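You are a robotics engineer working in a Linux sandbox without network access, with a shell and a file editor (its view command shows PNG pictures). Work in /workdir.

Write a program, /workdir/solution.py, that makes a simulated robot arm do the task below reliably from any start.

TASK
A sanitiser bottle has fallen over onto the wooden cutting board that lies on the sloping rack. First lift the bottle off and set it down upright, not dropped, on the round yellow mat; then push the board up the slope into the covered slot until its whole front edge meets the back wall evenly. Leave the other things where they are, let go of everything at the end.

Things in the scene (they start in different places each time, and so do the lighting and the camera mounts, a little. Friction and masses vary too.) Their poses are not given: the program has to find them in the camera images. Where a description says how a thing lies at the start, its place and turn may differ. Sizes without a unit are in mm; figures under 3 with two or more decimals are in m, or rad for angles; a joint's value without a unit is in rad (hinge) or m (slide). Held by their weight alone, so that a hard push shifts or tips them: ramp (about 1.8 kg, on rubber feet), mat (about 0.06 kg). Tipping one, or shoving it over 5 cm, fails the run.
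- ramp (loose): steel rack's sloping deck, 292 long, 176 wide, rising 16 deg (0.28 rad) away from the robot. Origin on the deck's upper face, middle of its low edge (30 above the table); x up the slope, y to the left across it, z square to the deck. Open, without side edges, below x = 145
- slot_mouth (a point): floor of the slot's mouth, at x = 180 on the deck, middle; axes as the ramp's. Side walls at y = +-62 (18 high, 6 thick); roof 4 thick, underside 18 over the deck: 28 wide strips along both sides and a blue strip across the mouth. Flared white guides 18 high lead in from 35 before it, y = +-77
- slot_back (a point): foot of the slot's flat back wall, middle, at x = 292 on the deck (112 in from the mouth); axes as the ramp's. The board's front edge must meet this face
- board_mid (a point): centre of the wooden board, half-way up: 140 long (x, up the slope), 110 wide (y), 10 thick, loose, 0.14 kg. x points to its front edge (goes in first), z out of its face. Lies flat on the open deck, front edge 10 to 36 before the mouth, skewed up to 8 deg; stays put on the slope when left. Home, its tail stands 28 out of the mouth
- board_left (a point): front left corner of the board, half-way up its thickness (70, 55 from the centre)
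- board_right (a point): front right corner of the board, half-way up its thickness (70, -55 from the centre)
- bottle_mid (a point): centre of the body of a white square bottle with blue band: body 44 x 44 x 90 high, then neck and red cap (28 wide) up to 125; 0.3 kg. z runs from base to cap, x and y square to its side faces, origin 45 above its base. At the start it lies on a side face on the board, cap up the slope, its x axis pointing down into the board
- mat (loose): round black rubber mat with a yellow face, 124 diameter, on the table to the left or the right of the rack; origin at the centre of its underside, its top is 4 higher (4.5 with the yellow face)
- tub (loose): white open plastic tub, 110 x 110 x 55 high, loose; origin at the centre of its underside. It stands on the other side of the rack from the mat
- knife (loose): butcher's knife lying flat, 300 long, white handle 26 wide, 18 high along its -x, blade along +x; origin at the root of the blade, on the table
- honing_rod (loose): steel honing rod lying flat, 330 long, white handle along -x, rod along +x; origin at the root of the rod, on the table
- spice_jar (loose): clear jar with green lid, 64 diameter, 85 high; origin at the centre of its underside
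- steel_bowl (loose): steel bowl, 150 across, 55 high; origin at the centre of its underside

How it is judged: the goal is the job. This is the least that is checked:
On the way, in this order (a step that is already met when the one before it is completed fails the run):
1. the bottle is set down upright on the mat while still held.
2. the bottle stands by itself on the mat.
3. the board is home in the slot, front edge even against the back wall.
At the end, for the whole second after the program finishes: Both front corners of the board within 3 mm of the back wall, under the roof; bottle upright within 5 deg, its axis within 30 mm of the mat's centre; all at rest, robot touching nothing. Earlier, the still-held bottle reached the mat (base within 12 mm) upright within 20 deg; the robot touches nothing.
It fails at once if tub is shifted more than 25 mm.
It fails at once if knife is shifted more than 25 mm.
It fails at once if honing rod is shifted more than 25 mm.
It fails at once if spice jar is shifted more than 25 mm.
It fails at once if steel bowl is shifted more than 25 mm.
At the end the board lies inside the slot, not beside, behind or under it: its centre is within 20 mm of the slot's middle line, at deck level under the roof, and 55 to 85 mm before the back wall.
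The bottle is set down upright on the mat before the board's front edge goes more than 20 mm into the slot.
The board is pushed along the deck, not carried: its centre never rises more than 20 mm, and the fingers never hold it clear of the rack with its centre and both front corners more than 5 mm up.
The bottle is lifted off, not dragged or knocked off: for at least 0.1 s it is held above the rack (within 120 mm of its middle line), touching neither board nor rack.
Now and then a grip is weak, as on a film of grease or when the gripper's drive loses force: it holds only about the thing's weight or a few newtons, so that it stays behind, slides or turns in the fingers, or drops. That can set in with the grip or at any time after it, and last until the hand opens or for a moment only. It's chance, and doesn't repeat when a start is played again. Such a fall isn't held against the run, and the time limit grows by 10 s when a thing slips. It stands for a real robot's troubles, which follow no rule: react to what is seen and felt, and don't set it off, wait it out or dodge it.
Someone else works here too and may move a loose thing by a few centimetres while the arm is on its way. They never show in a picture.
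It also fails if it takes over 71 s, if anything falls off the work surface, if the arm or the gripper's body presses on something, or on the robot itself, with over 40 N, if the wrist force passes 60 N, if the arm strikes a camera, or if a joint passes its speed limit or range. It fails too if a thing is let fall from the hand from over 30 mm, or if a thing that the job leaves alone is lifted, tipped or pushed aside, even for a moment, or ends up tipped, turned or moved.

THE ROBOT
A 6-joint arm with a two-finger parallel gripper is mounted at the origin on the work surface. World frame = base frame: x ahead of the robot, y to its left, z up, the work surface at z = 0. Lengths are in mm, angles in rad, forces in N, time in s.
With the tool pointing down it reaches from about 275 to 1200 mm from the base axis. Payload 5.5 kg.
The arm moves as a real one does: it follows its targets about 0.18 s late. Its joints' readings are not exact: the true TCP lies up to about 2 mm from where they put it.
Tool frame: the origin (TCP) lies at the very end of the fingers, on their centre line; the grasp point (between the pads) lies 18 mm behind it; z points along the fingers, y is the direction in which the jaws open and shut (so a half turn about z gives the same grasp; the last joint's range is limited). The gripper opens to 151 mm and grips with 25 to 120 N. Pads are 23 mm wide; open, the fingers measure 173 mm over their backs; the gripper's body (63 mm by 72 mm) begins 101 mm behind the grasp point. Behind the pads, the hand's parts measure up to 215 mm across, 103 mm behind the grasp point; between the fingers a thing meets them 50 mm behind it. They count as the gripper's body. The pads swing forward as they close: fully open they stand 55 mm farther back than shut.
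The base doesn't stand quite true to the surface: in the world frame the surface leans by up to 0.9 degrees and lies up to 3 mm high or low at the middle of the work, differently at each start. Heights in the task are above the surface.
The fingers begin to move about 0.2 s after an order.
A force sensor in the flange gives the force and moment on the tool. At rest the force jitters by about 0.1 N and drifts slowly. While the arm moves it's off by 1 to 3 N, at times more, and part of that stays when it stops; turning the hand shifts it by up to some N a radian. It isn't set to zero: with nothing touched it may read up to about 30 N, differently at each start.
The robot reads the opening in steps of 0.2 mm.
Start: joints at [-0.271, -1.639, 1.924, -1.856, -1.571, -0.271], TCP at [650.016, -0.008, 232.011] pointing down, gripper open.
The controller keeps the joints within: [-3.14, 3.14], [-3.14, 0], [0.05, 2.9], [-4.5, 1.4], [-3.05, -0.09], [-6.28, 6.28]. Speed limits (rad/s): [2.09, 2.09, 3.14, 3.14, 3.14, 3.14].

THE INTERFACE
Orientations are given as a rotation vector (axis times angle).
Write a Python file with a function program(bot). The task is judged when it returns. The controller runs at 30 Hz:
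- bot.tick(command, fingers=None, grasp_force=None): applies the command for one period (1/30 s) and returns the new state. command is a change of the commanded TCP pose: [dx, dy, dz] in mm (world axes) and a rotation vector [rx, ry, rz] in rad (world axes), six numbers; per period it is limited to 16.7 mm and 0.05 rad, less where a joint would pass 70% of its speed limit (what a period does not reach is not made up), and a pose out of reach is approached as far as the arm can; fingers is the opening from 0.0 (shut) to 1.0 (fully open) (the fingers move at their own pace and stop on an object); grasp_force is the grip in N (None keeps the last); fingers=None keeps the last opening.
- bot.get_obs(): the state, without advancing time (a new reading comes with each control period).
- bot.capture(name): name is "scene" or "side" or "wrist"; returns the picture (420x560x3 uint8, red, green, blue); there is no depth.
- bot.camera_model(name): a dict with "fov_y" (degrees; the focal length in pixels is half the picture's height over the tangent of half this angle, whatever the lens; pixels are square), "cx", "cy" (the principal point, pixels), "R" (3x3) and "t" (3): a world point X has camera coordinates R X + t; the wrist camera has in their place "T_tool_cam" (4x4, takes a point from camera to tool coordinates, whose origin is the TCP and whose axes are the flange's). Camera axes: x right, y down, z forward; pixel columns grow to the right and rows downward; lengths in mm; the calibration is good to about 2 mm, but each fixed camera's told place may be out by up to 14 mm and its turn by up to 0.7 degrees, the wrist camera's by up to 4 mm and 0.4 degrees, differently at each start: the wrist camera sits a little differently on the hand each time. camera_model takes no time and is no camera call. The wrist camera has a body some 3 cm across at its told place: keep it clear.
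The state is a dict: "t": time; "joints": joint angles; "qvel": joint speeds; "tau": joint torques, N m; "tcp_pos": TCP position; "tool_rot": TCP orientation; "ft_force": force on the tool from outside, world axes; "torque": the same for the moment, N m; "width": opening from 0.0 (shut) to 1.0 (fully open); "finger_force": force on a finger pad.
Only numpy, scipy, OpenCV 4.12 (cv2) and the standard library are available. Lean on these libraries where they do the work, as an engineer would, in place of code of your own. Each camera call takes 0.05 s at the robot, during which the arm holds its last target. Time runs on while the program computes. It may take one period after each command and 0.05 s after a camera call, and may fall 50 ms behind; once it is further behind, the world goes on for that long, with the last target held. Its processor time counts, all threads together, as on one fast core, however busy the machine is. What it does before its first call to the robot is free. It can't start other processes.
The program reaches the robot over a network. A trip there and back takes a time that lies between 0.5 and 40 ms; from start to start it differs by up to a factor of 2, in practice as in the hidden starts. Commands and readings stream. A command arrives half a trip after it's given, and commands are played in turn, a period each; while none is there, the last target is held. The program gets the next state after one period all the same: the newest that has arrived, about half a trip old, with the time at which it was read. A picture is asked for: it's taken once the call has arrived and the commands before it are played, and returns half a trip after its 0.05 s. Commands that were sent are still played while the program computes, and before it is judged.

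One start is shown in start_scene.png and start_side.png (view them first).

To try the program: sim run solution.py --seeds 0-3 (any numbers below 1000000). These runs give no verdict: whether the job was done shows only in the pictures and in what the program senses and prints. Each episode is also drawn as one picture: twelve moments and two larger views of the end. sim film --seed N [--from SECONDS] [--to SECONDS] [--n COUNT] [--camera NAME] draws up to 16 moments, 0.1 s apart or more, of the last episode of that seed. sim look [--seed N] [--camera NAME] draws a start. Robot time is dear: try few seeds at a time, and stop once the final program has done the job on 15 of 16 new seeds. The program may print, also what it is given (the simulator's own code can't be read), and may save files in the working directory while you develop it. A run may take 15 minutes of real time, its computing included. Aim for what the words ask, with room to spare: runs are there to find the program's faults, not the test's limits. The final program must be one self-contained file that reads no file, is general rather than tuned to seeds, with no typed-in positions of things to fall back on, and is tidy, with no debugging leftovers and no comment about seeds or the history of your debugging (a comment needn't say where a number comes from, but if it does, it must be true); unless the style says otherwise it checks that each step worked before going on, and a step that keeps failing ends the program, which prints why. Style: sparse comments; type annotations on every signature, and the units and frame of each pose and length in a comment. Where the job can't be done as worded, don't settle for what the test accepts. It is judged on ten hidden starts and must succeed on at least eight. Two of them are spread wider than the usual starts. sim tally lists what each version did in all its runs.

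View /workdir/start_scene.png

View /workdir/start_side.png

```bash
cd /workdir; ls -la; sim --help; sim run --help; sim look --help; sim film --help; nproc; python3 -c "import cv2,scipy,numpy;print(cv2.__version__,scipy.__version__,numpy.__version__)"
```

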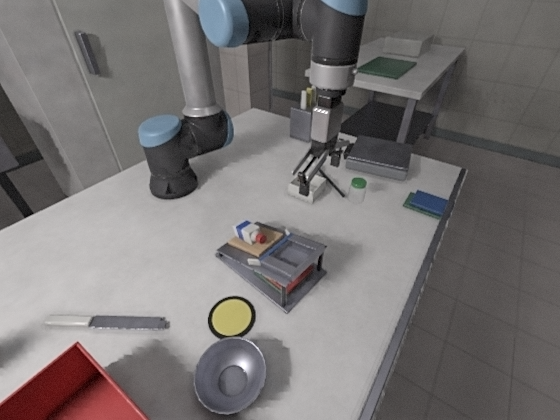

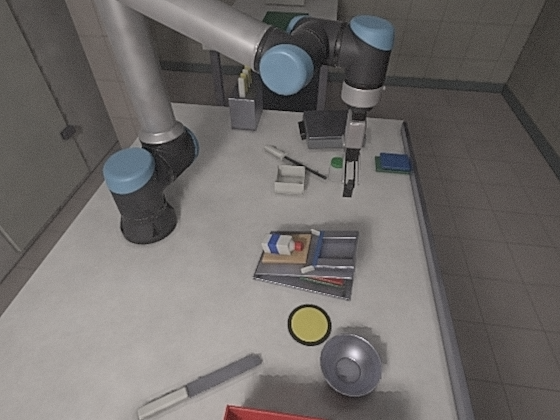

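```text
total 660
drwxr-xr-x  3 agent agent   4096 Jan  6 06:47 .
drwxr-xr-x 23 root  root    4096 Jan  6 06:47 ..
drwxr-xr-x  2 agent agent   4096 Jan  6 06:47 pics
-rw-r--r--  1 agent agent 311915 Jan  1  1970 start_scene.png
-rw-r--r--  1 agent agent 345355 Jan  1  1970 start_side.png
usage: sim [-h] {run,look,film,tally} ...

positional arguments:
  {run,look,film,tally}

options:
  -h, --help            show this help message and exit
usage: sim run [-h] [--seeds SEEDS] [--film] program

positional arguments:
  program

options:
  -h, --help     show this help message and exit
  --seeds SEEDS
  --film
usage: sim look [-h] [--seed SEED] [--camera CAMERA]

options:
  -h, --help       show this help message and exit
  --seed SEED
  --camera CAMERA
usage: sim film [-h] [--seed SEED] [--from START] [--to STOP] [--n N]
                [--camera CAMERA]

options:
  -h, --help       show this help message and exit
  --seed SEED
  --from START
  --to STOP
  --n N
  --camera CAMERA
4
4.12.0 1.16.1 2.3.5
```

```bash
cd /workdir; mkdir -p dev; cat > dev/p0.py <<'E'
import numpy as np, cv2, pickle
def program(bot):
    o=bot.get_obs(); print(o)
    for n in ("scene","side","wrist"):
        print(n,bot.camera_model(n))
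        cv2.imwrite(f"/workdir/dev/{n}.png",bot.capture(n)[:,:,::-1])
E
sim run dev/p0.py --seeds 0; ls pics dev; sim look --seed 1; sim look --seed 2 --camera wrist; sim tally
```

```text
seed 0: ran (1.57 s)
  peaks (forces smoothed over 0.04 s; joint_speed as a share of its limit): {'wrist_N': 0.04, 'joint_speed': 0.0}
  printed:
    {'t': 0.0, 'joints': array([-0.27100276, -1.63870129,  1.92420533, -1.85629894, -1.57080037,
           -0.27100727]), 'qvel': array([ 0.00070324, -0.00047109, -0.00152554, -0.00052542, -0.0012668 ,
            0.00014084]), 'tau': array([-4.03202503e-01, -4.03407749e+01, -4.72483684e+01, -4.54519842e+00,
           -3.38472845e-02,  6.01514400e-03]), 'tcp_pos': array([ 6.50012660e+02, -8.85498860e-03,  2.32007995e+02]), 'tool_rot': array([ 3.14158914e+00,  7.07884541e-06, -3.85990269e-06]), 'ft_force': array([  9.22371335,  17.44371319, -29.20008521]), 'torque': array([ 0.3255564 , -0.24175683, -0.04065114]), 'finger_force': 0.0, 'width': 1.0000994694960212}
    scene {'fov_y': 71.17772519382616, 'cx': 282.234750211832, 'cy': 205.08116696330234, 'R': array([[ 0.81216793,  0.58336095,  0.00855852],
           [ 0.37276321, -0.50757266, -0.77679958],
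           [-0.44881047,  0.63408201, -0.62968974]]), 't': array([-401.69145385,  -93.06483631, 1238.41198968])}
    side {'fov_y': 62.27158278986857, 'cx': 283.11296414067857, 'cy': 206.8906614762603, 'R': array([[ 0.99691282,  0.07688304, -0.01593216],
           [ 0.04309058, -0.70535937, -0.70753895],
           [-0.06563564,  0.70466812, -0.70649473]]), 't': array([-484.04511289,   60.64072693, 1235.10626568])}
    wrist {'fov_y': 55.59464288666546, 'cx': 277.3611427688483, 'cy': 207.27626160539847, 'T_tool_cam': array([[-1.43197676e-03, -9.39220463e-01, -3.43311625e-01,
             9.25891868e+01],
           [ 9.99998971e-01, -1.37285502e-03, -4.15254687e-04,
            -4.77788306e+00],
           [-8.13013874e-05, -3.43311867e-01,  9.39221463e-01,
            -2.22519458e+02],
           [ 0.00000000e+00,  0.00000000e+00,  0.00000000e+00,
             1.00000000e+00]])}
1 run
dev:
p0.py
scene.png
side.png
wrist.png

pics:
picture: /workdir/pics/look_1.png
picture: /workdir/pics/look_2.png
version 1, dev/p0.py: 1 runs, on seeds 0; peak wrist force 0 N, highest fall 0 mm, largest shift of a thing to be left alone 0 mm
The program as it stands hasn't run.
```

View /workdir/pics/look_1.png

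View /workdir/pics/look_2.png

View /workdir/dev/wrist.png

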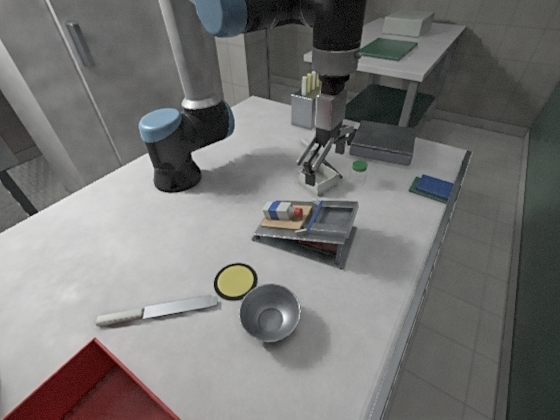

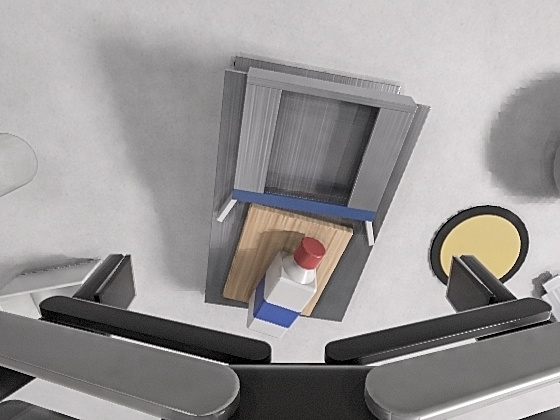

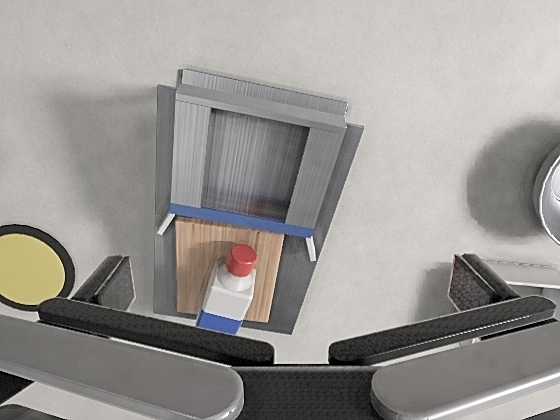

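```bash
cd /workdir; mkdir -p dev/looks; for s in $(seq 3 18); do for c in wrist side; do sim look --seed $s --camera $c >/dev/null; cp pics/look_$s.png dev/looks/${c}_$s.png; done; done; python3 - <<'E'
import cv2,numpy as np
for c in ("wrist","side"):
    ims=[cv2.imread(f"dev/looks/{c}_{s}.png") for s in range(3,19)]
    cv2.imwrite(f"dev/m_{c}.png",np.vstack([np.hstack(ims[i*4:i*4+4]) for i in range(4)]))
E
```

View /workdir/dev/m_wrist.png

View /workdir/dev/m_side.png

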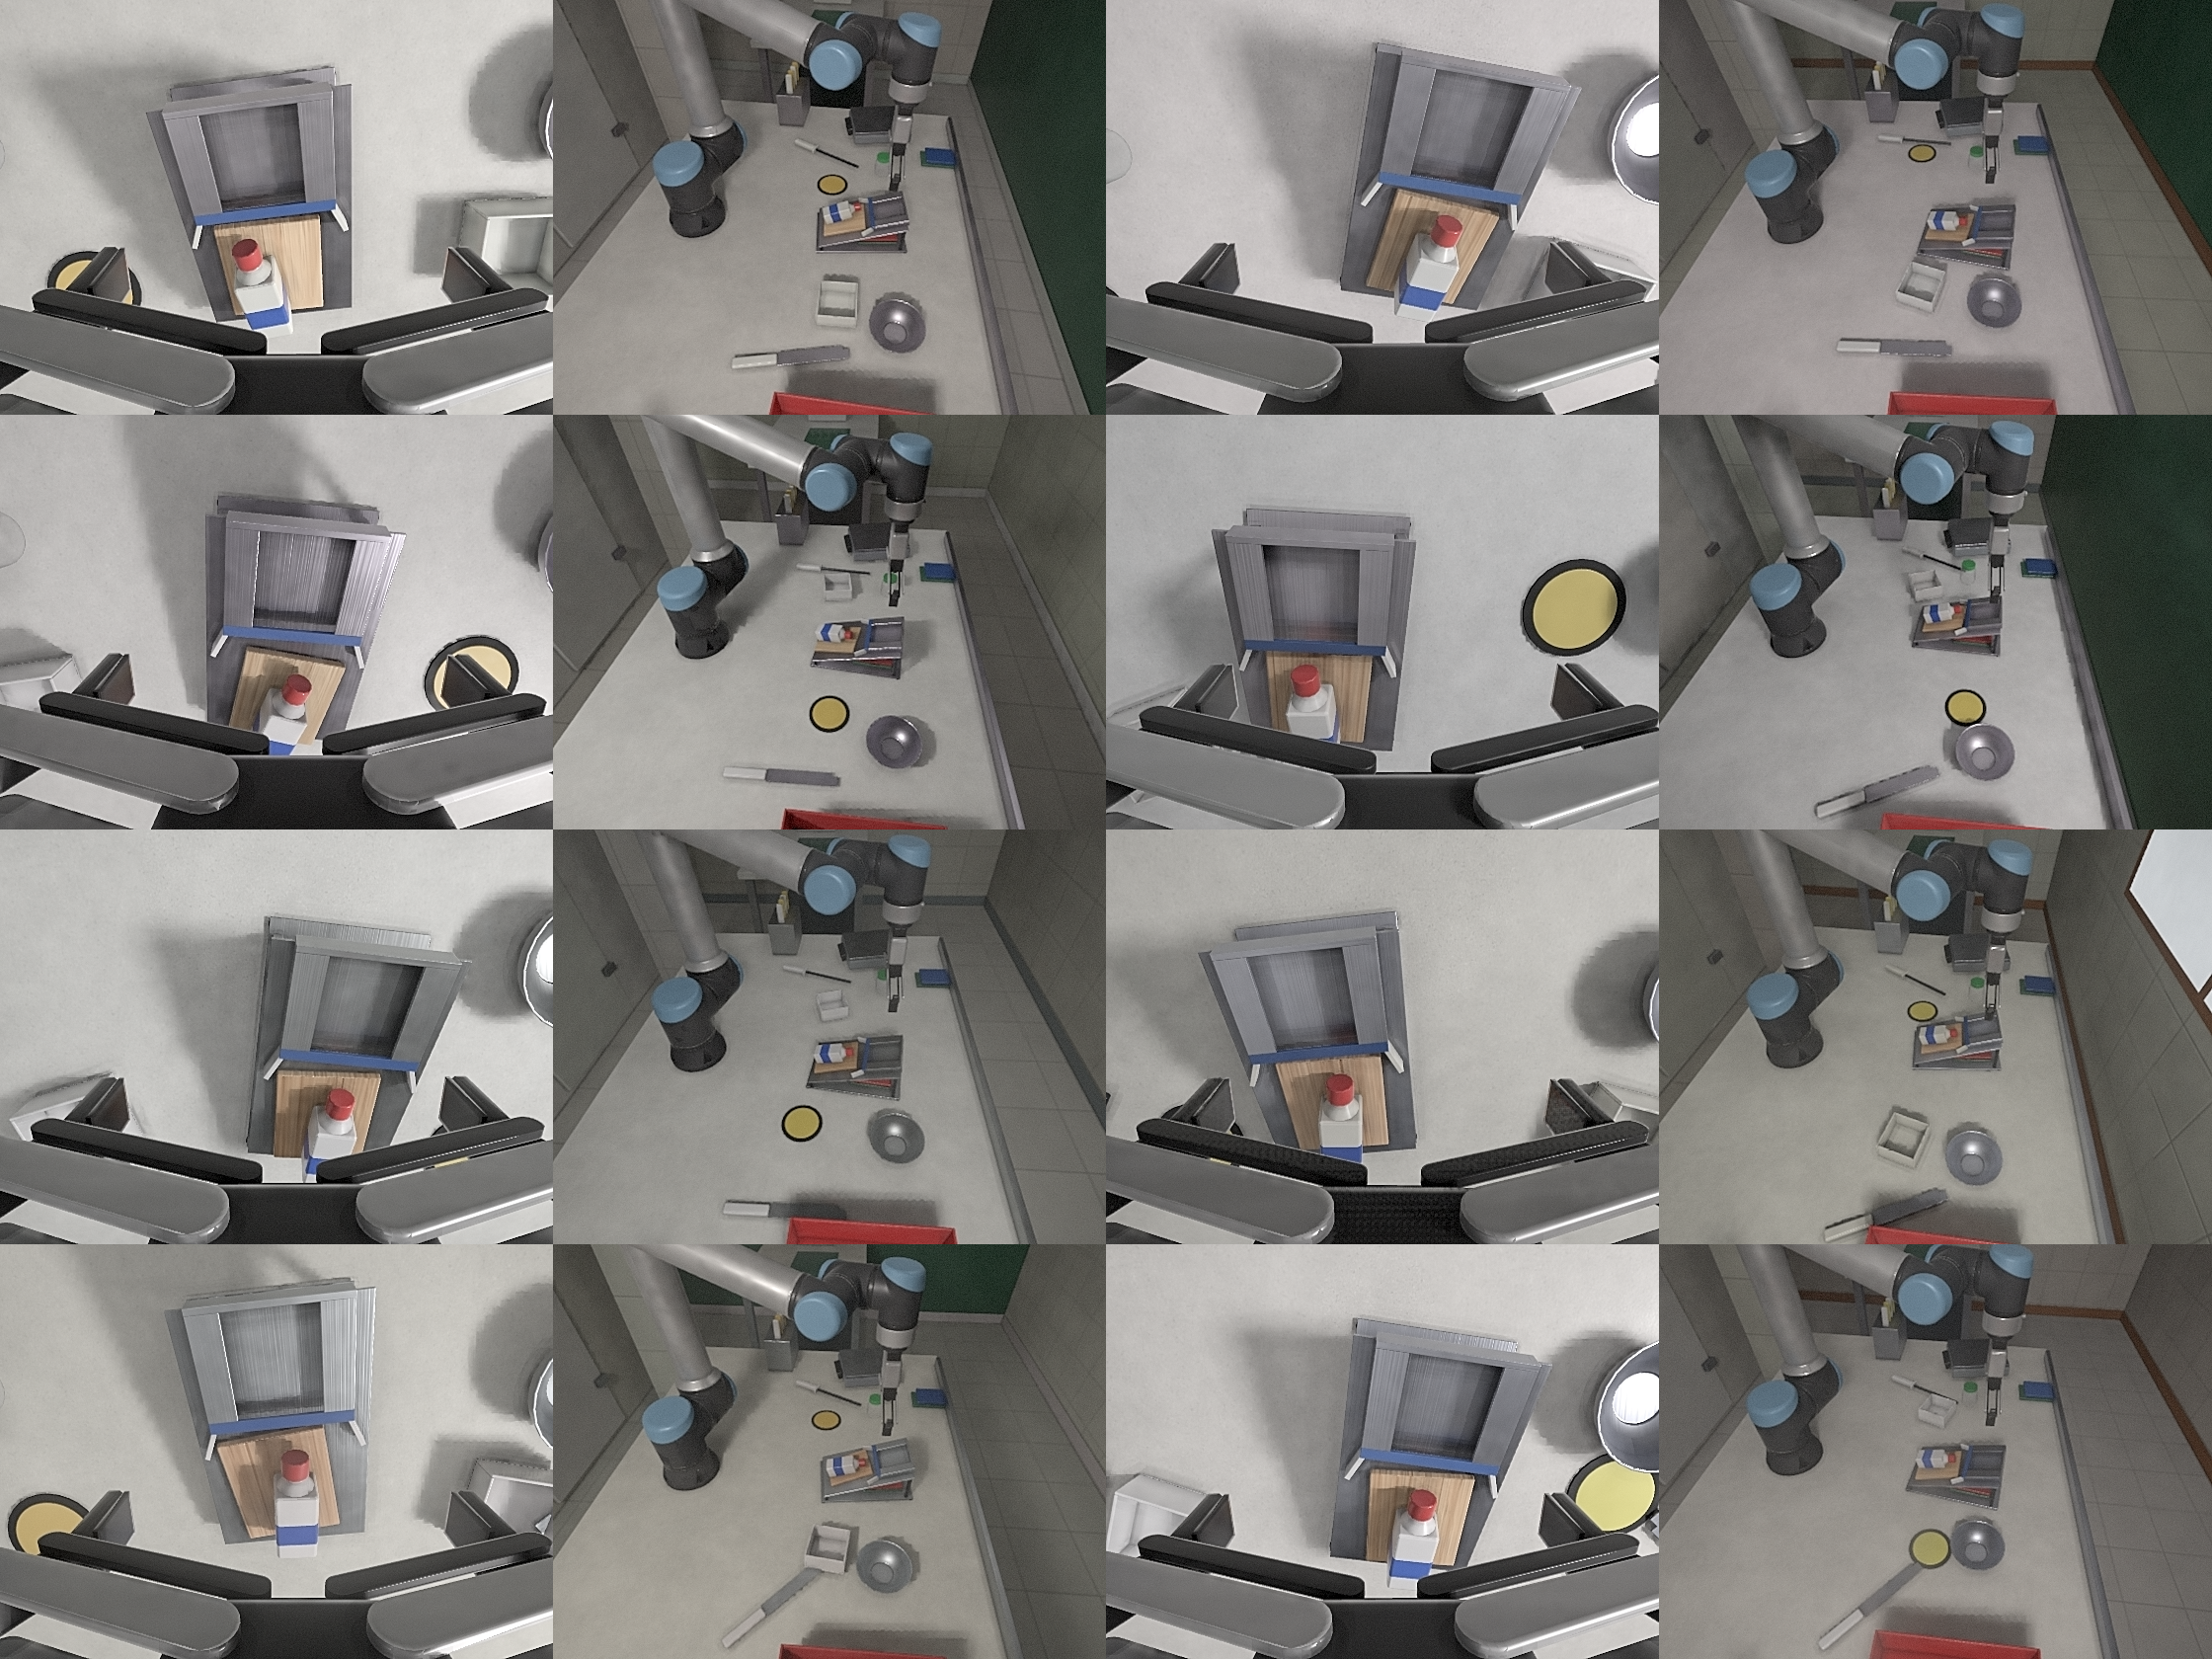

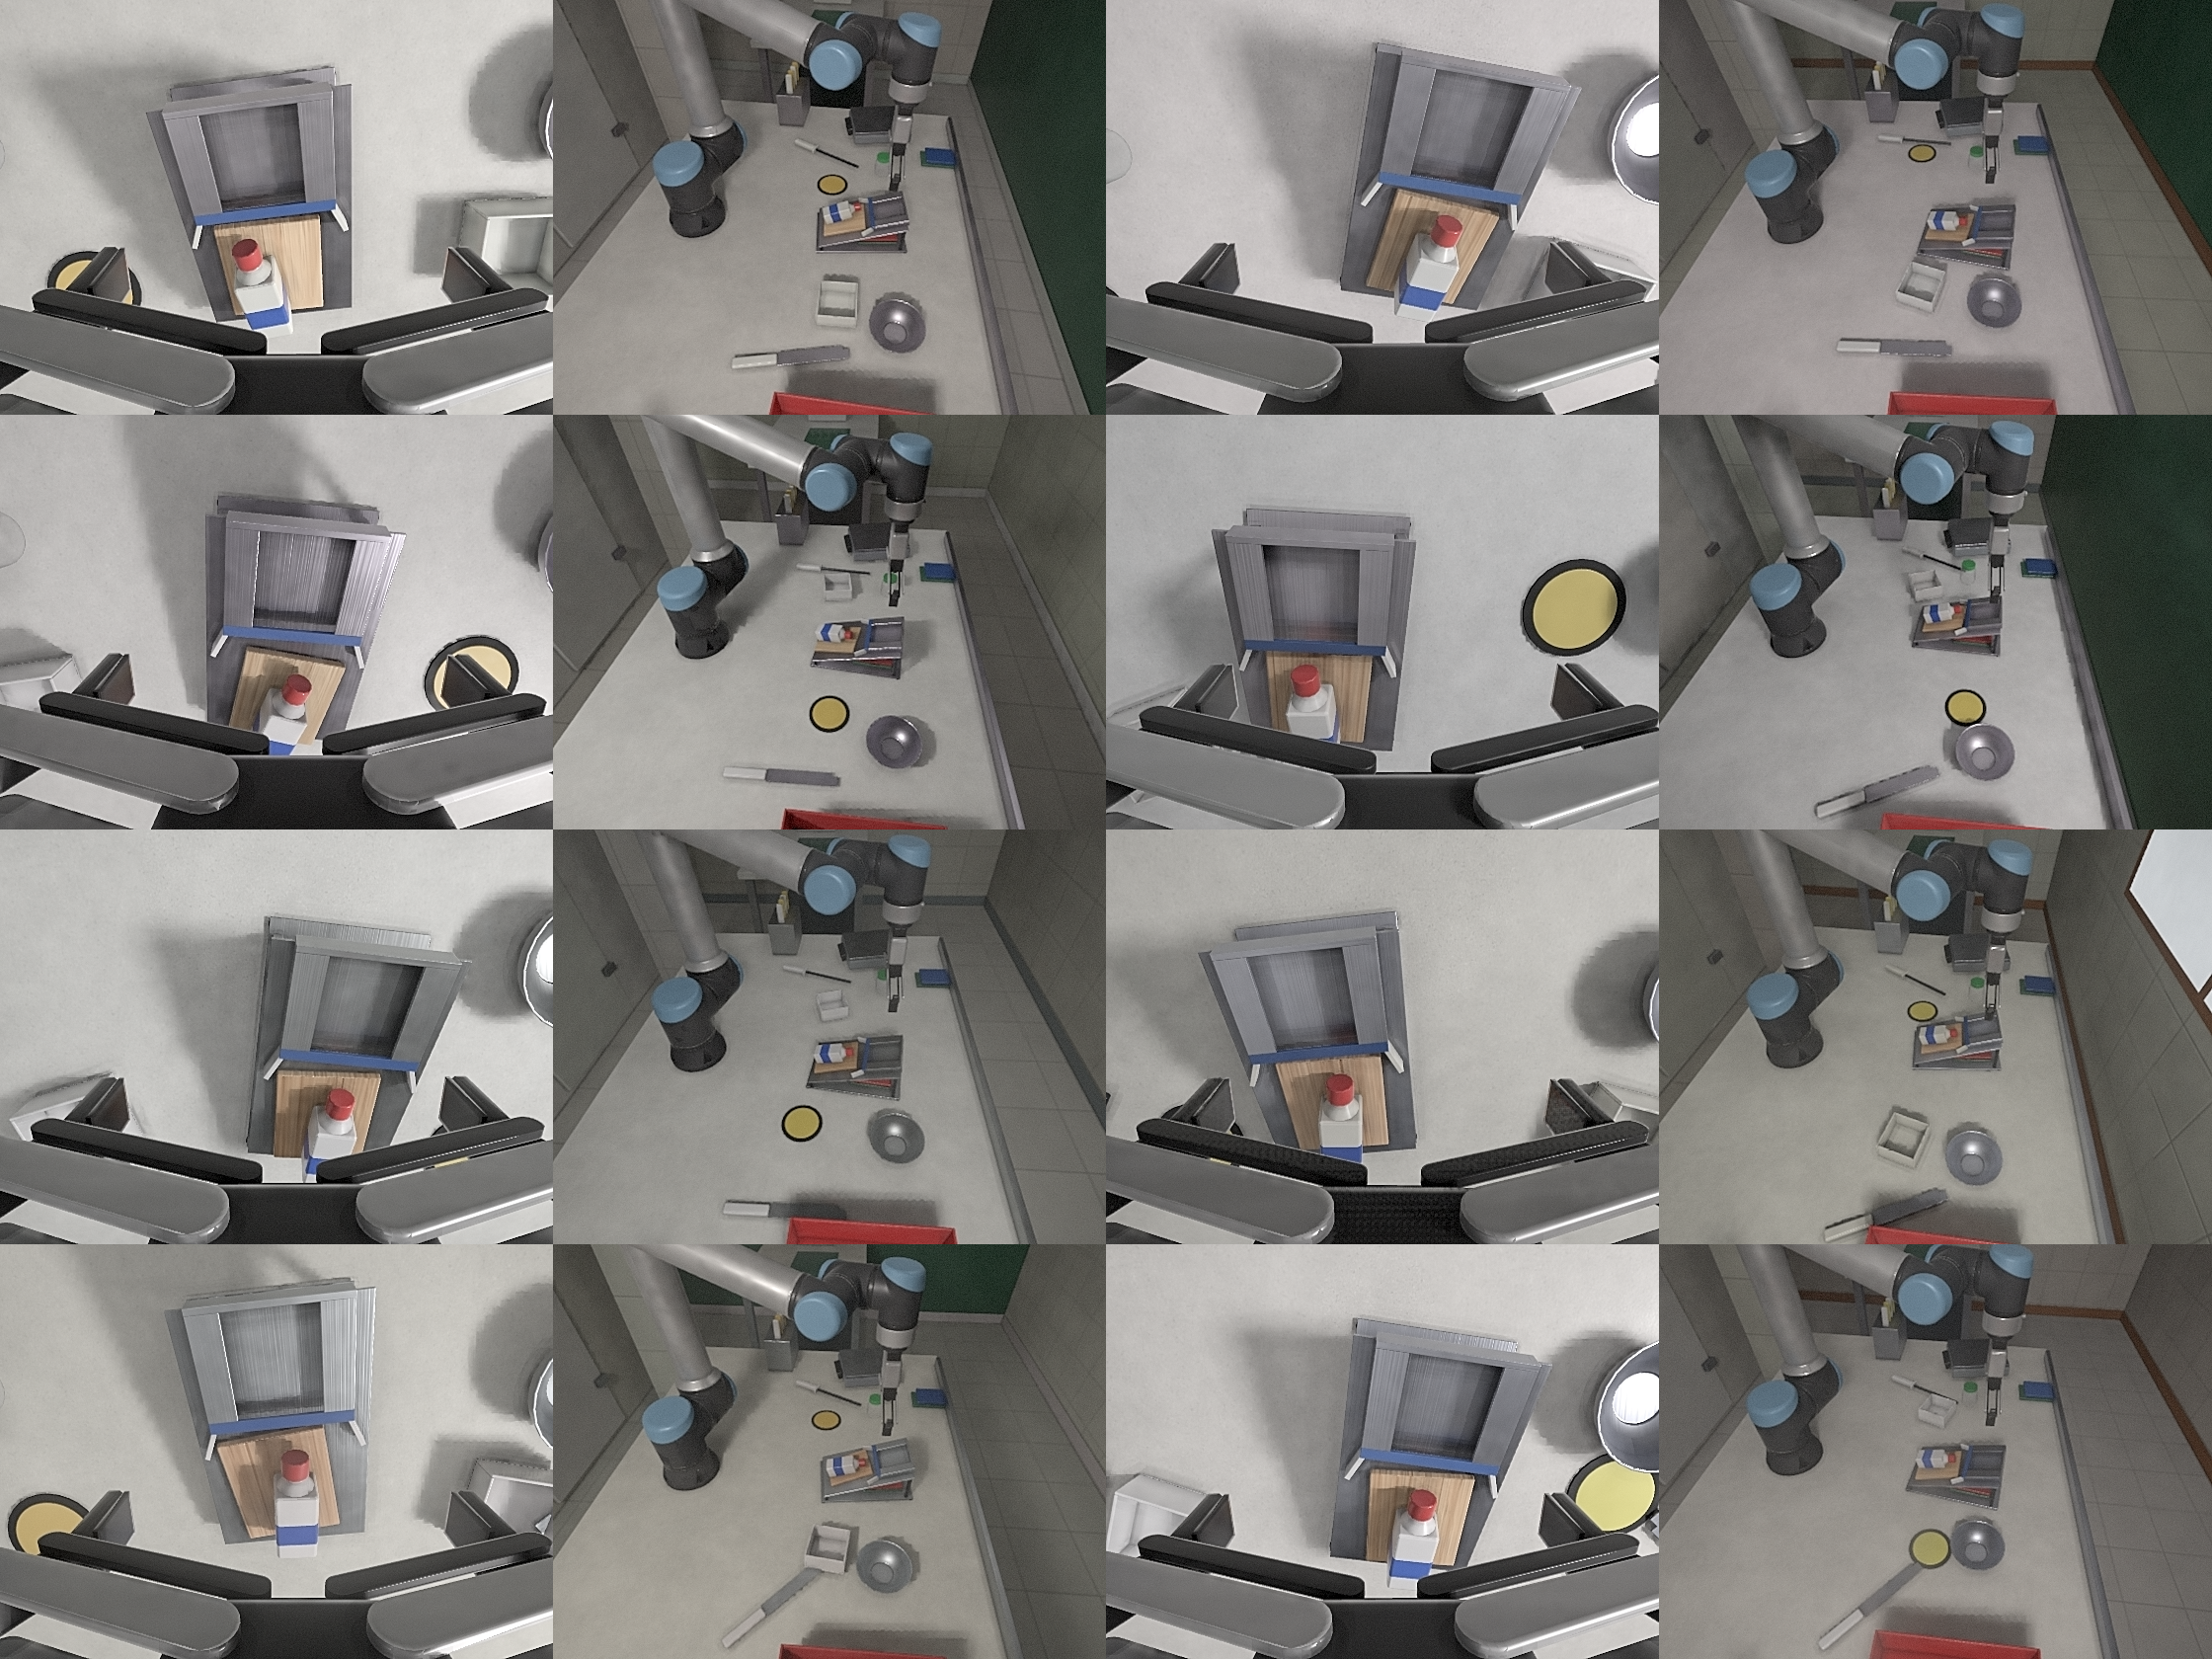

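```bash
cd /workdir; cat > dev/p1.py <<'E'
import numpy as np, cv2, pickle, time
from scipy.spatial.transform import Rotation as Rot
def program(bot):
    o=bot.get_obs(); P=o['tcp_pos'].copy(); R=Rot.from_rotvec(o['tool_rot'])
    rec=[]; log=[]
    def move(p,r,T,f=None):
        nonlocal P,R
        n=int(T*30); p=np.array(p,float); rv=(r*R.inv()).as_rotvec(); s0=0
        for i in range(1,n+1):
            u=i/n; s=u*u*(3-2*u)
            log.append(bot.tick(np.r_[(p-P)*(s-s0),rv*(s-s0)],f)); s0=s
        P,R=p,r
        for i in range(15): log.append(bot.tick(np.zeros(6),f))
    def snap(all=False):
        d={'obs':bot.get_obs(),'wrist':bot.capture('wrist')}
        if all:
            for n in('scene','side'): d[n]=bot.capture(n)
        rec.append(d); print(np.round(d['obs']['tcp_pos']-P,2),d['obs']['width'],np.round(d['obs']['ft_force'],1))
    D=Rot.from_rotvec([np.pi,0,0])
    def ori(pitch,yaw,roll=0): return Rot.from_euler('xyz',[roll,-pitch,yaw],degrees=True)*D
    snap(True)
    move([560,0,232],ori(0,0),1,0.6); snap()
    move([520,0,200],ori(20,0),1,0.3); snap()
    move([480,0,170],ori(20,0),1,0.0); snap(True)
    move([520,150,220],ori(20,0),1.2,0.0); snap()
    move([520,-150,220],ori(20,0),1.5,0.0); snap()
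    move([560,-60,200],ori(20,60),1.5,0.0); snap()
    move([560,60,200],ori(20,-60),2.5,0.0); snap()
    move([580,0,180],ori(-29,0),2,0.6); snap(True)
    move([450,0,250],ori(45,0),2,0.3); snap(True)
    move([520,0,330],ori(20,0),2,1); snap(True)
    k=len(__import__('glob').glob('/workdir/dev/cal_*.pkl'))
    pickle.dump(dict(rec=rec,log=log,cams={n:bot.camera_model(n) for n in('scene','side','wrist')}),open(f'/workdir/dev/cal_{k}.pkl','wb'))
E
sim run dev/p1.py --seeds 1; sim run dev/p1.py --seeds 3 >/dev/null;  python3 - <<'E'
import cv2,numpy as np,pickle
d=pickle.load(open('dev/cal_0.pkl','rb'))
ims=[r['wrist'] for r in d['rec']]+[d['rec'][8]['side']]
cv2.imwrite("dev/m.png",np.vstack([np.hstack(ims[i*3:i*3+3]) for i in range(4)])[:,:,::-1])
for k in (0,1): print(pickle.load(open(f'dev/cal_{k}.pkl','rb'))['cams']['wrist'])
E
```

View /workdir/dev/m.png

```text
seed 1: ran (23.61 s)
  peaks (forces smoothed over 0.04 s; joint_speed as a share of its limit): {'wrist_N': 1.18, 'joint_speed': 0.69}
  printed:
    [0. 0. 0.] 1.0000994694960212 [  2.5 -16.8  -7.5]
    [ 0.06 -0.    0.01] 0.60026525198939 [  3.2 -16.6  -7.1]
    [ 0.01 -0.    0.  ] 0.300132625994695 [  1.2 -16.7  -6.5]
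    [ 0.03 -0.    0.02] 0.0 [  1.5 -16.6  -7. ]
    [-0.02 -0.07  0.  ] 0.0 [  2.  -16.4  -7. ]
    [-0.    0.09  0.01] 0.0 [  1.4 -16.4  -6.6]
    [-0.01 -0.03  0.  ] -0.0 [  4.2 -14.   -6.8]
    [ 0.   -0.01 -0.  ] 0.0 [ -1.8 -15.7  -7.3]
    [-0.    0.01 -0.01] 0.60026525198939 [  3.7 -15.9  -8.8]
    [ 1.04 -0.25 -1.34] 0.300132625994695 [  0.1 -16.7  -7. ]
    [ 1.11 -0.1  -1.35] 1.0000994694960212 [  1.7 -16.2  -7. ]
seed 1 drawn, picture: /workdir/pics/film_2_1.png
1 run
{'fov_y': 55.59464288666546, 'cx': 277.3611427688483, 'cy': 207.27626160539847, 'T_tool_cam': array([[-1.43197676e-03, -9.39220463e-01, -3.43311625e-01,
         9.25891607e+01],
       [ 9.99998971e-01, -1.37285502e-03, -4.15254687e-04,
        -4.78089790e+00],
       [-8.13013874e-05, -3.43311867e-01,  9.39221463e-01,
        -2.22516088e+02],
       [ 0.00000000e+00,  0.00000000e+00,  0.00000000e+00,
         1.00000000e+00]])}
{'fov_y': 55.59464288666546, 'cx': 277.3611427688483, 'cy': 207.27626160539847, 'T_tool_cam': array([[-1.43197676e-03, -9.39220463e-01, -3.43311625e-01,
         9.25907259e+01],
       [ 9.99998971e-01, -1.37285502e-03, -4.15254687e-04,
        -4.77880980e+00],
       [-8.13013874e-05, -3.43311867e-01,  9.39221463e-01,
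        -2.22517068e+02],
       [ 0.00000000e+00,  0.00000000e+00,  0.00000000e+00,
         1.00000000e+00]])}
```

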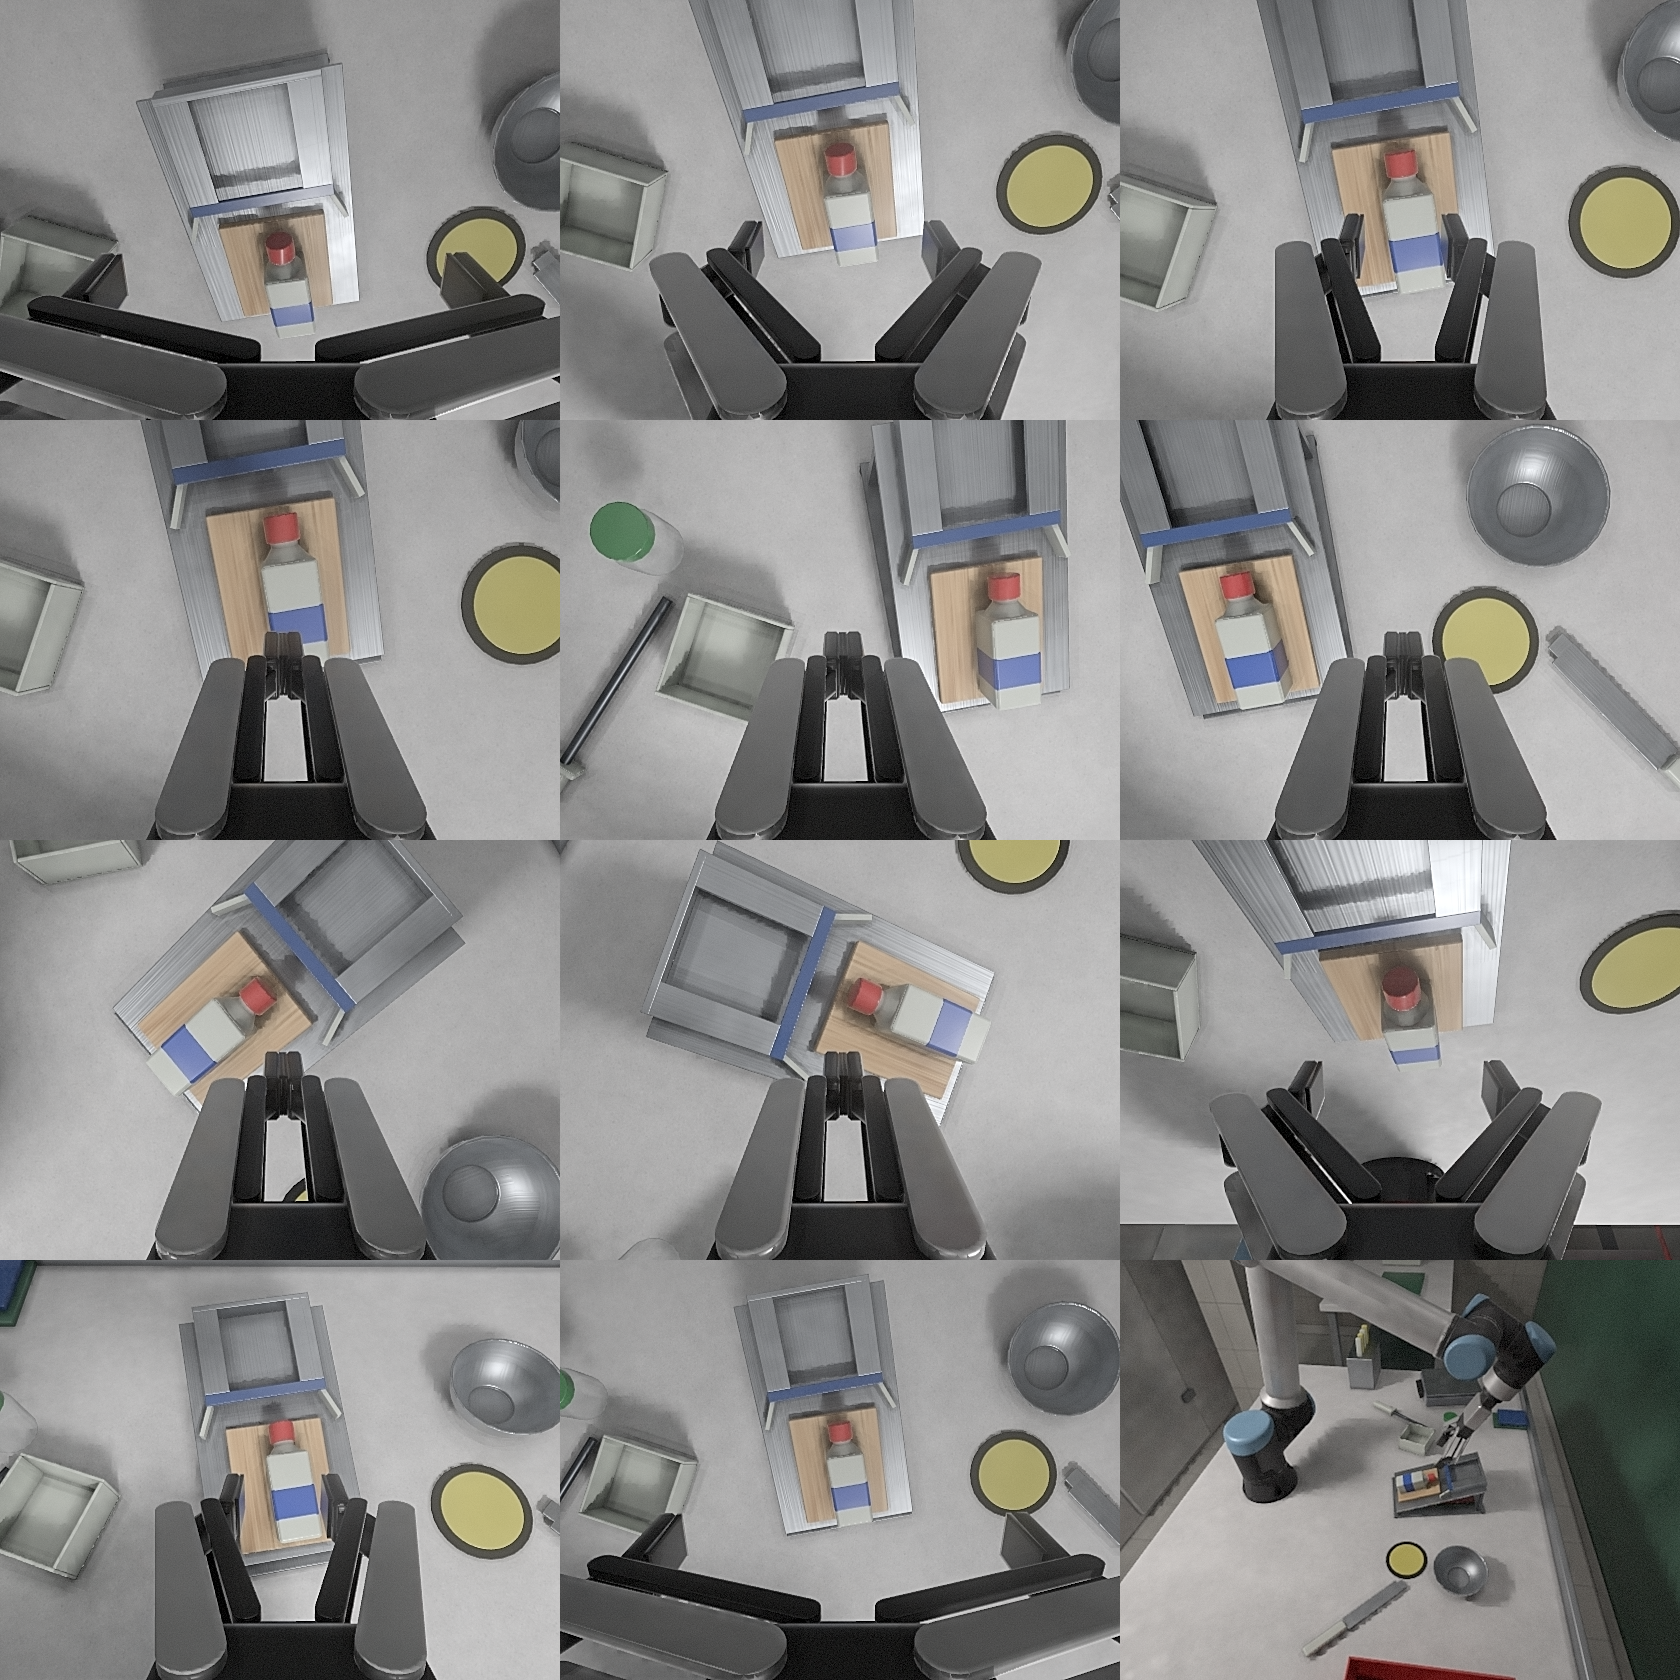

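```bash
cd /workdir; python3 - <<'E'
import cv2,numpy as np,pickle
d=pickle.load(open('dev/cal_0.pkl','rb'));e=pickle.load(open('dev/cal_1.pkl','rb'))
def c(im,x,y,w=280,h=280): return cv2.resize(im[y:y+h,x:x+w],None,fx=3,fy=3,interpolation=cv2.INTER_CUBIC)
ims=[c(d['rec'][3]['wrist'],140,10),c(d['rec'][7]['wrist'],170,20),c(e['rec'][8]['wrist'],140,20),c(e['rec'][4]['wrist'],270,50)]
cv2.imwrite("dev/m.png",np.vstack([np.hstack(ims[i*2:i*2+2]) for i in range(2)])[:,:,::-1])
for k in (d,e): print(k['cams']['side'],k['cams']['scene'])
L=d['log']
for i in range(0,130,2): print(round(L[i]['t'],3),np.round(L[i]['tcp_pos'],1),round(L[i]['width'],3),np.round(L[i]['ft_force'],1),L[i]['finger_force'])
E
```

View /workdir/dev/m.png

```text
{'fov_y': 62.27158278986857, 'cx': 283.11296414067857, 'cy': 206.8906614762603, 'R': array([[ 0.9930416 ,  0.11576843, -0.02158834],
       [ 0.06625273, -0.70076241, -0.71031164],
       [-0.09735996,  0.70393872, -0.7035562 ]]), 't': array([-474.12738568,   55.65416113, 1249.09130339])} {'fov_y': 71.17772519382616, 'cx': 282.234750211832, 'cy': 205.08116696330234, 'R': array([[ 0.833109  ,  0.55265364, -0.02243525],
       [ 0.35168482, -0.56058911, -0.74970503],
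       [-0.42690417,  0.61669587, -0.66139173]]), 't': array([-430.61099342, -113.82139067, 1204.33928419])}
{'fov_y': 62.27158278986857, 'cx': 283.11296414067857, 'cy': 206.8906614762603, 'R': array([[ 0.99226584,  0.1214695 ,  0.02556686],
       [ 0.10423705, -0.70353465, -0.70297485],
       [-0.06740283,  0.70020294, -0.71075502]]), 't': array([-489.9116144 ,   35.95745812, 1218.62764465])} {'fov_y': 71.17772519382616, 'cx': 282.234750211832, 'cy': 205.08116696330234, 'R': array([[ 0.81597544,  0.57796392,  0.01190756],
       [ 0.38207197, -0.52372632, -0.76140118],
       [-0.43382611,  0.6258342 , -0.64817163]]), 't': array([-415.00518969, -100.94897431, 1195.11015669])}
0.25 [650.  -0. 232.] 1.0 [  2.4 -16.8  -8. ] 0.0
0.317 [650.  -0. 232.] 1.0 [  2.6 -16.8  -7.4] 0.0
0.383 [649.6  -0.  232. ] 1.0 [  3.  -16.8  -8.1] 0.0
0.45 [648.2  -0.  232. ] 0.996 [  3.2 -16.3  -7.4] 0.0
0.517 [645.5  -0.  232. ] 0.953 [  2.5 -16.2  -7.1] 0.0
0.583 [ 6.412e+02 -1.000e-01  2.320e+02] 0.898 [  3.9 -15.9  -7.6] 0.0
0.65 [635.5  -0.  232. ] 0.833 [  3.7 -15.9  -8. ] 0.0
0.717 [ 6.287e+02 -1.000e-01  2.320e+02] 0.758 [  3.  -16.7  -8.7] 0.0
0.783 [ 6.210e+02 -1.000e-01  2.321e+02] 0.674 [  3.1 -16.   -8.1] 0.0
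0.85 [ 6.127e+02 -1.000e-01  2.321e+02] 0.603 [  2.8 -17.   -7.4] 0.0
0.917 [ 6.041e+02 -1.000e-01  2.321e+02] 0.6 [  2.5 -16.   -7.5] 0.0
0.983 [ 5.955e+02 -1.000e-01  2.322e+02] 0.6 [  3.  -16.6  -7.2] 0.0
1.05 [ 5.873e+02 -1.000e-01  2.322e+02] 0.6 [  2.4 -17.2  -7. ] 0.0
1.117 [ 5.798e+02 -1.000e-01  2.322e+02] 0.6 [  2.6 -16.5  -8. ] 0.0
1.183 [ 5.733e+02 -1.000e-01  2.322e+02] 0.6 [  2.  -16.1  -7.3] 0.0
1.25 [568.   -0.  232.1] 0.6 [  2.5 -16.6  -7.3] 0.0
1.317 [564.3  -0.  232.1] 0.6 [  2.2 -16.4  -6.5] 0.0
1.383 [562.2   0.  232.1] 0.6 [  2.8 -16.4  -6.8] 0.0
1.45 [561.1   0.  232.1] 0.6 [  3.  -16.5  -7.6] 0.0
1.517 [560.5   0.  232. ] 0.6 [  2.5 -16.7  -7.1] 0.0
1.583 [560.3   0.  232. ] 0.6 [  2.9 -16.6  -7.1] 0.0
1.65 [560.1   0.  232. ] 0.6 [  3.1 -16.3  -7.1] 0.0
1.717 [560.1  -0.  232. ] 0.6 [  3.2 -16.6  -7.1] 0.0
1.867 [560.  -0. 232.] 0.6 [  2.7 -16.3  -7.1] 0.0
1.933 [560.   0. 232.] 0.6 [  3.6 -16.7  -7.4] 0.0
2.0 [559.7  -0.  231.7] 0.6 [  3.8 -16.5  -6.7] 0.0
2.067 [558.8  -0.  230.9] 0.566 [  3.4 -16.6  -7.9] 0.0
2.133 [ 5.573e+02 -1.000e-01  2.297e+02] 0.496 [  2.9 -16.   -7.5] 0.0
2.2 [ 5.551e+02 -1.000e-01  2.280e+02] 0.426 [  4.1 -16.4  -8.3] 0.0
2.267 [ 5.523e+02 -1.000e-01  2.258e+02] 0.355 [  4.  -16.4  -6.8] 0.0
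2.333 [ 5.490e+02 -1.000e-01  2.232e+02] 0.302 [  3.1 -16.6  -6.9] 0.0
2.4 [ 5.454e+02 -1.000e-01  2.204e+02] 0.3 [  3.  -16.6  -6.3] 0.0
2.467 [ 5.415e+02 -1.000e-01  2.174e+02] 0.3 [  2.2 -17.2  -7.2] 0.0
2.533 [ 5.376e+02 -1.000e-01  2.143e+02] 0.3 [  1.7 -15.8  -7. ] 0.0
2.6 [ 5.338e+02 -1.000e-01  2.113e+02] 0.3 [  1.6 -15.9  -7.3] 0.0
2.667 [ 5.302e+02 -1.000e-01  2.085e+02] 0.3 [  1.5 -16.6  -6.4] 0.0
2.733 [527.   -0.  205.9] 0.3 [  0.6 -16.5  -7.2] 0.0
2.8 [524.4  -0.  203.7] 0.3 [  0.9 -16.1  -6.9] 0.0
2.867 [522.3   0.  202. ] 0.3 [  0.8 -16.   -7. ] 0.0
2.933 [521.1   0.  201. ] 0.3 [  0.2 -16.6  -6.8] 0.0
3.0 [520.5   0.  200.5] 0.3 [  0.5 -16.6  -6.9] 0.0
3.067 [520.2   0.  200.2] 0.3 [  1.1 -16.4  -6.3] 0.0
3.133 [520.1  -0.  200.1] 0.3 [  1.1 -16.2  -6.2] 0.0
3.2 [520.  -0. 200.] 0.3 [  1.8 -16.   -6.6] 0.0
3.267 [520.  -0. 200.] 0.3 [  1.6 -16.2  -6.6] 0.0
3.417 [520.  -0. 200.] 0.3 [  1.8 -15.9  -6.5] 0.0
3.483 [520.  -0. 200.] 0.3 [  1.7 -16.   -6.4] 0.0
3.55 [519.8  -0.  199.9] 0.3 [  2.2 -15.7  -6.6] 0.0
3.617 [519.2  -0.  199.5] 0.296 [  2.4 -16.1  -7.1] 0.0
3.683 [518.   -0.  198.5] 0.231 [  2.  -16.2  -7.4] 0.0
3.75 [516.1  -0.  197.1] 0.161 [  2.9 -15.9  -7.4] 0.0
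3.817 [513.6  -0.  195.2] 0.09 [  2.5 -15.8  -7.6] 0.0
3.883 [510.5  -0.  193. ] 0.02 [  1.9 -16.5  -6.4] 0.0
3.95 [507.1  -0.  190.4] 0.0 [  1.4 -16.7  -7.3] 0.0
4.017 [503.4  -0.  187.6] 0.0 [  1.3 -16.1  -7.1] 0.0
4.083 [499.6  -0.  184.7] 0.0 [  1.8 -16.   -7.3] 0.0
4.15 [495.8  -0.  181.9] 0.0 [  1.9 -16.5  -6.6] 0.0
4.217 [492.1  -0.  179.1] 0.0 [  1.3 -17.1  -7.3] 0.0
4.283 [488.7  -0.  176.6] 0.0 [  1.2 -16.   -7.1] 0.0
4.35 [485.8  -0.  174.4] 0.0 [  0.7 -16.   -6.9] 0.0
4.417 [483.5   0.  172.6] 0.0 [  1.3 -16.9  -7.1] 0.0
4.483 [481.9  -0.  171.4] 0.0 [  1.3 -16.9  -7.1] 0.0
4.55 [480.9   0.  170.7] 0.0 [  1.8 -16.5  -7.2] 0.0
4.617 [480.5   0.  170.3] 0.0 [  1.5 -16.8  -7. ] 0.0
4.683 [480.2  -0.  170.2] -0.0 [  1.6 -16.3  -7. ] 0.0
```

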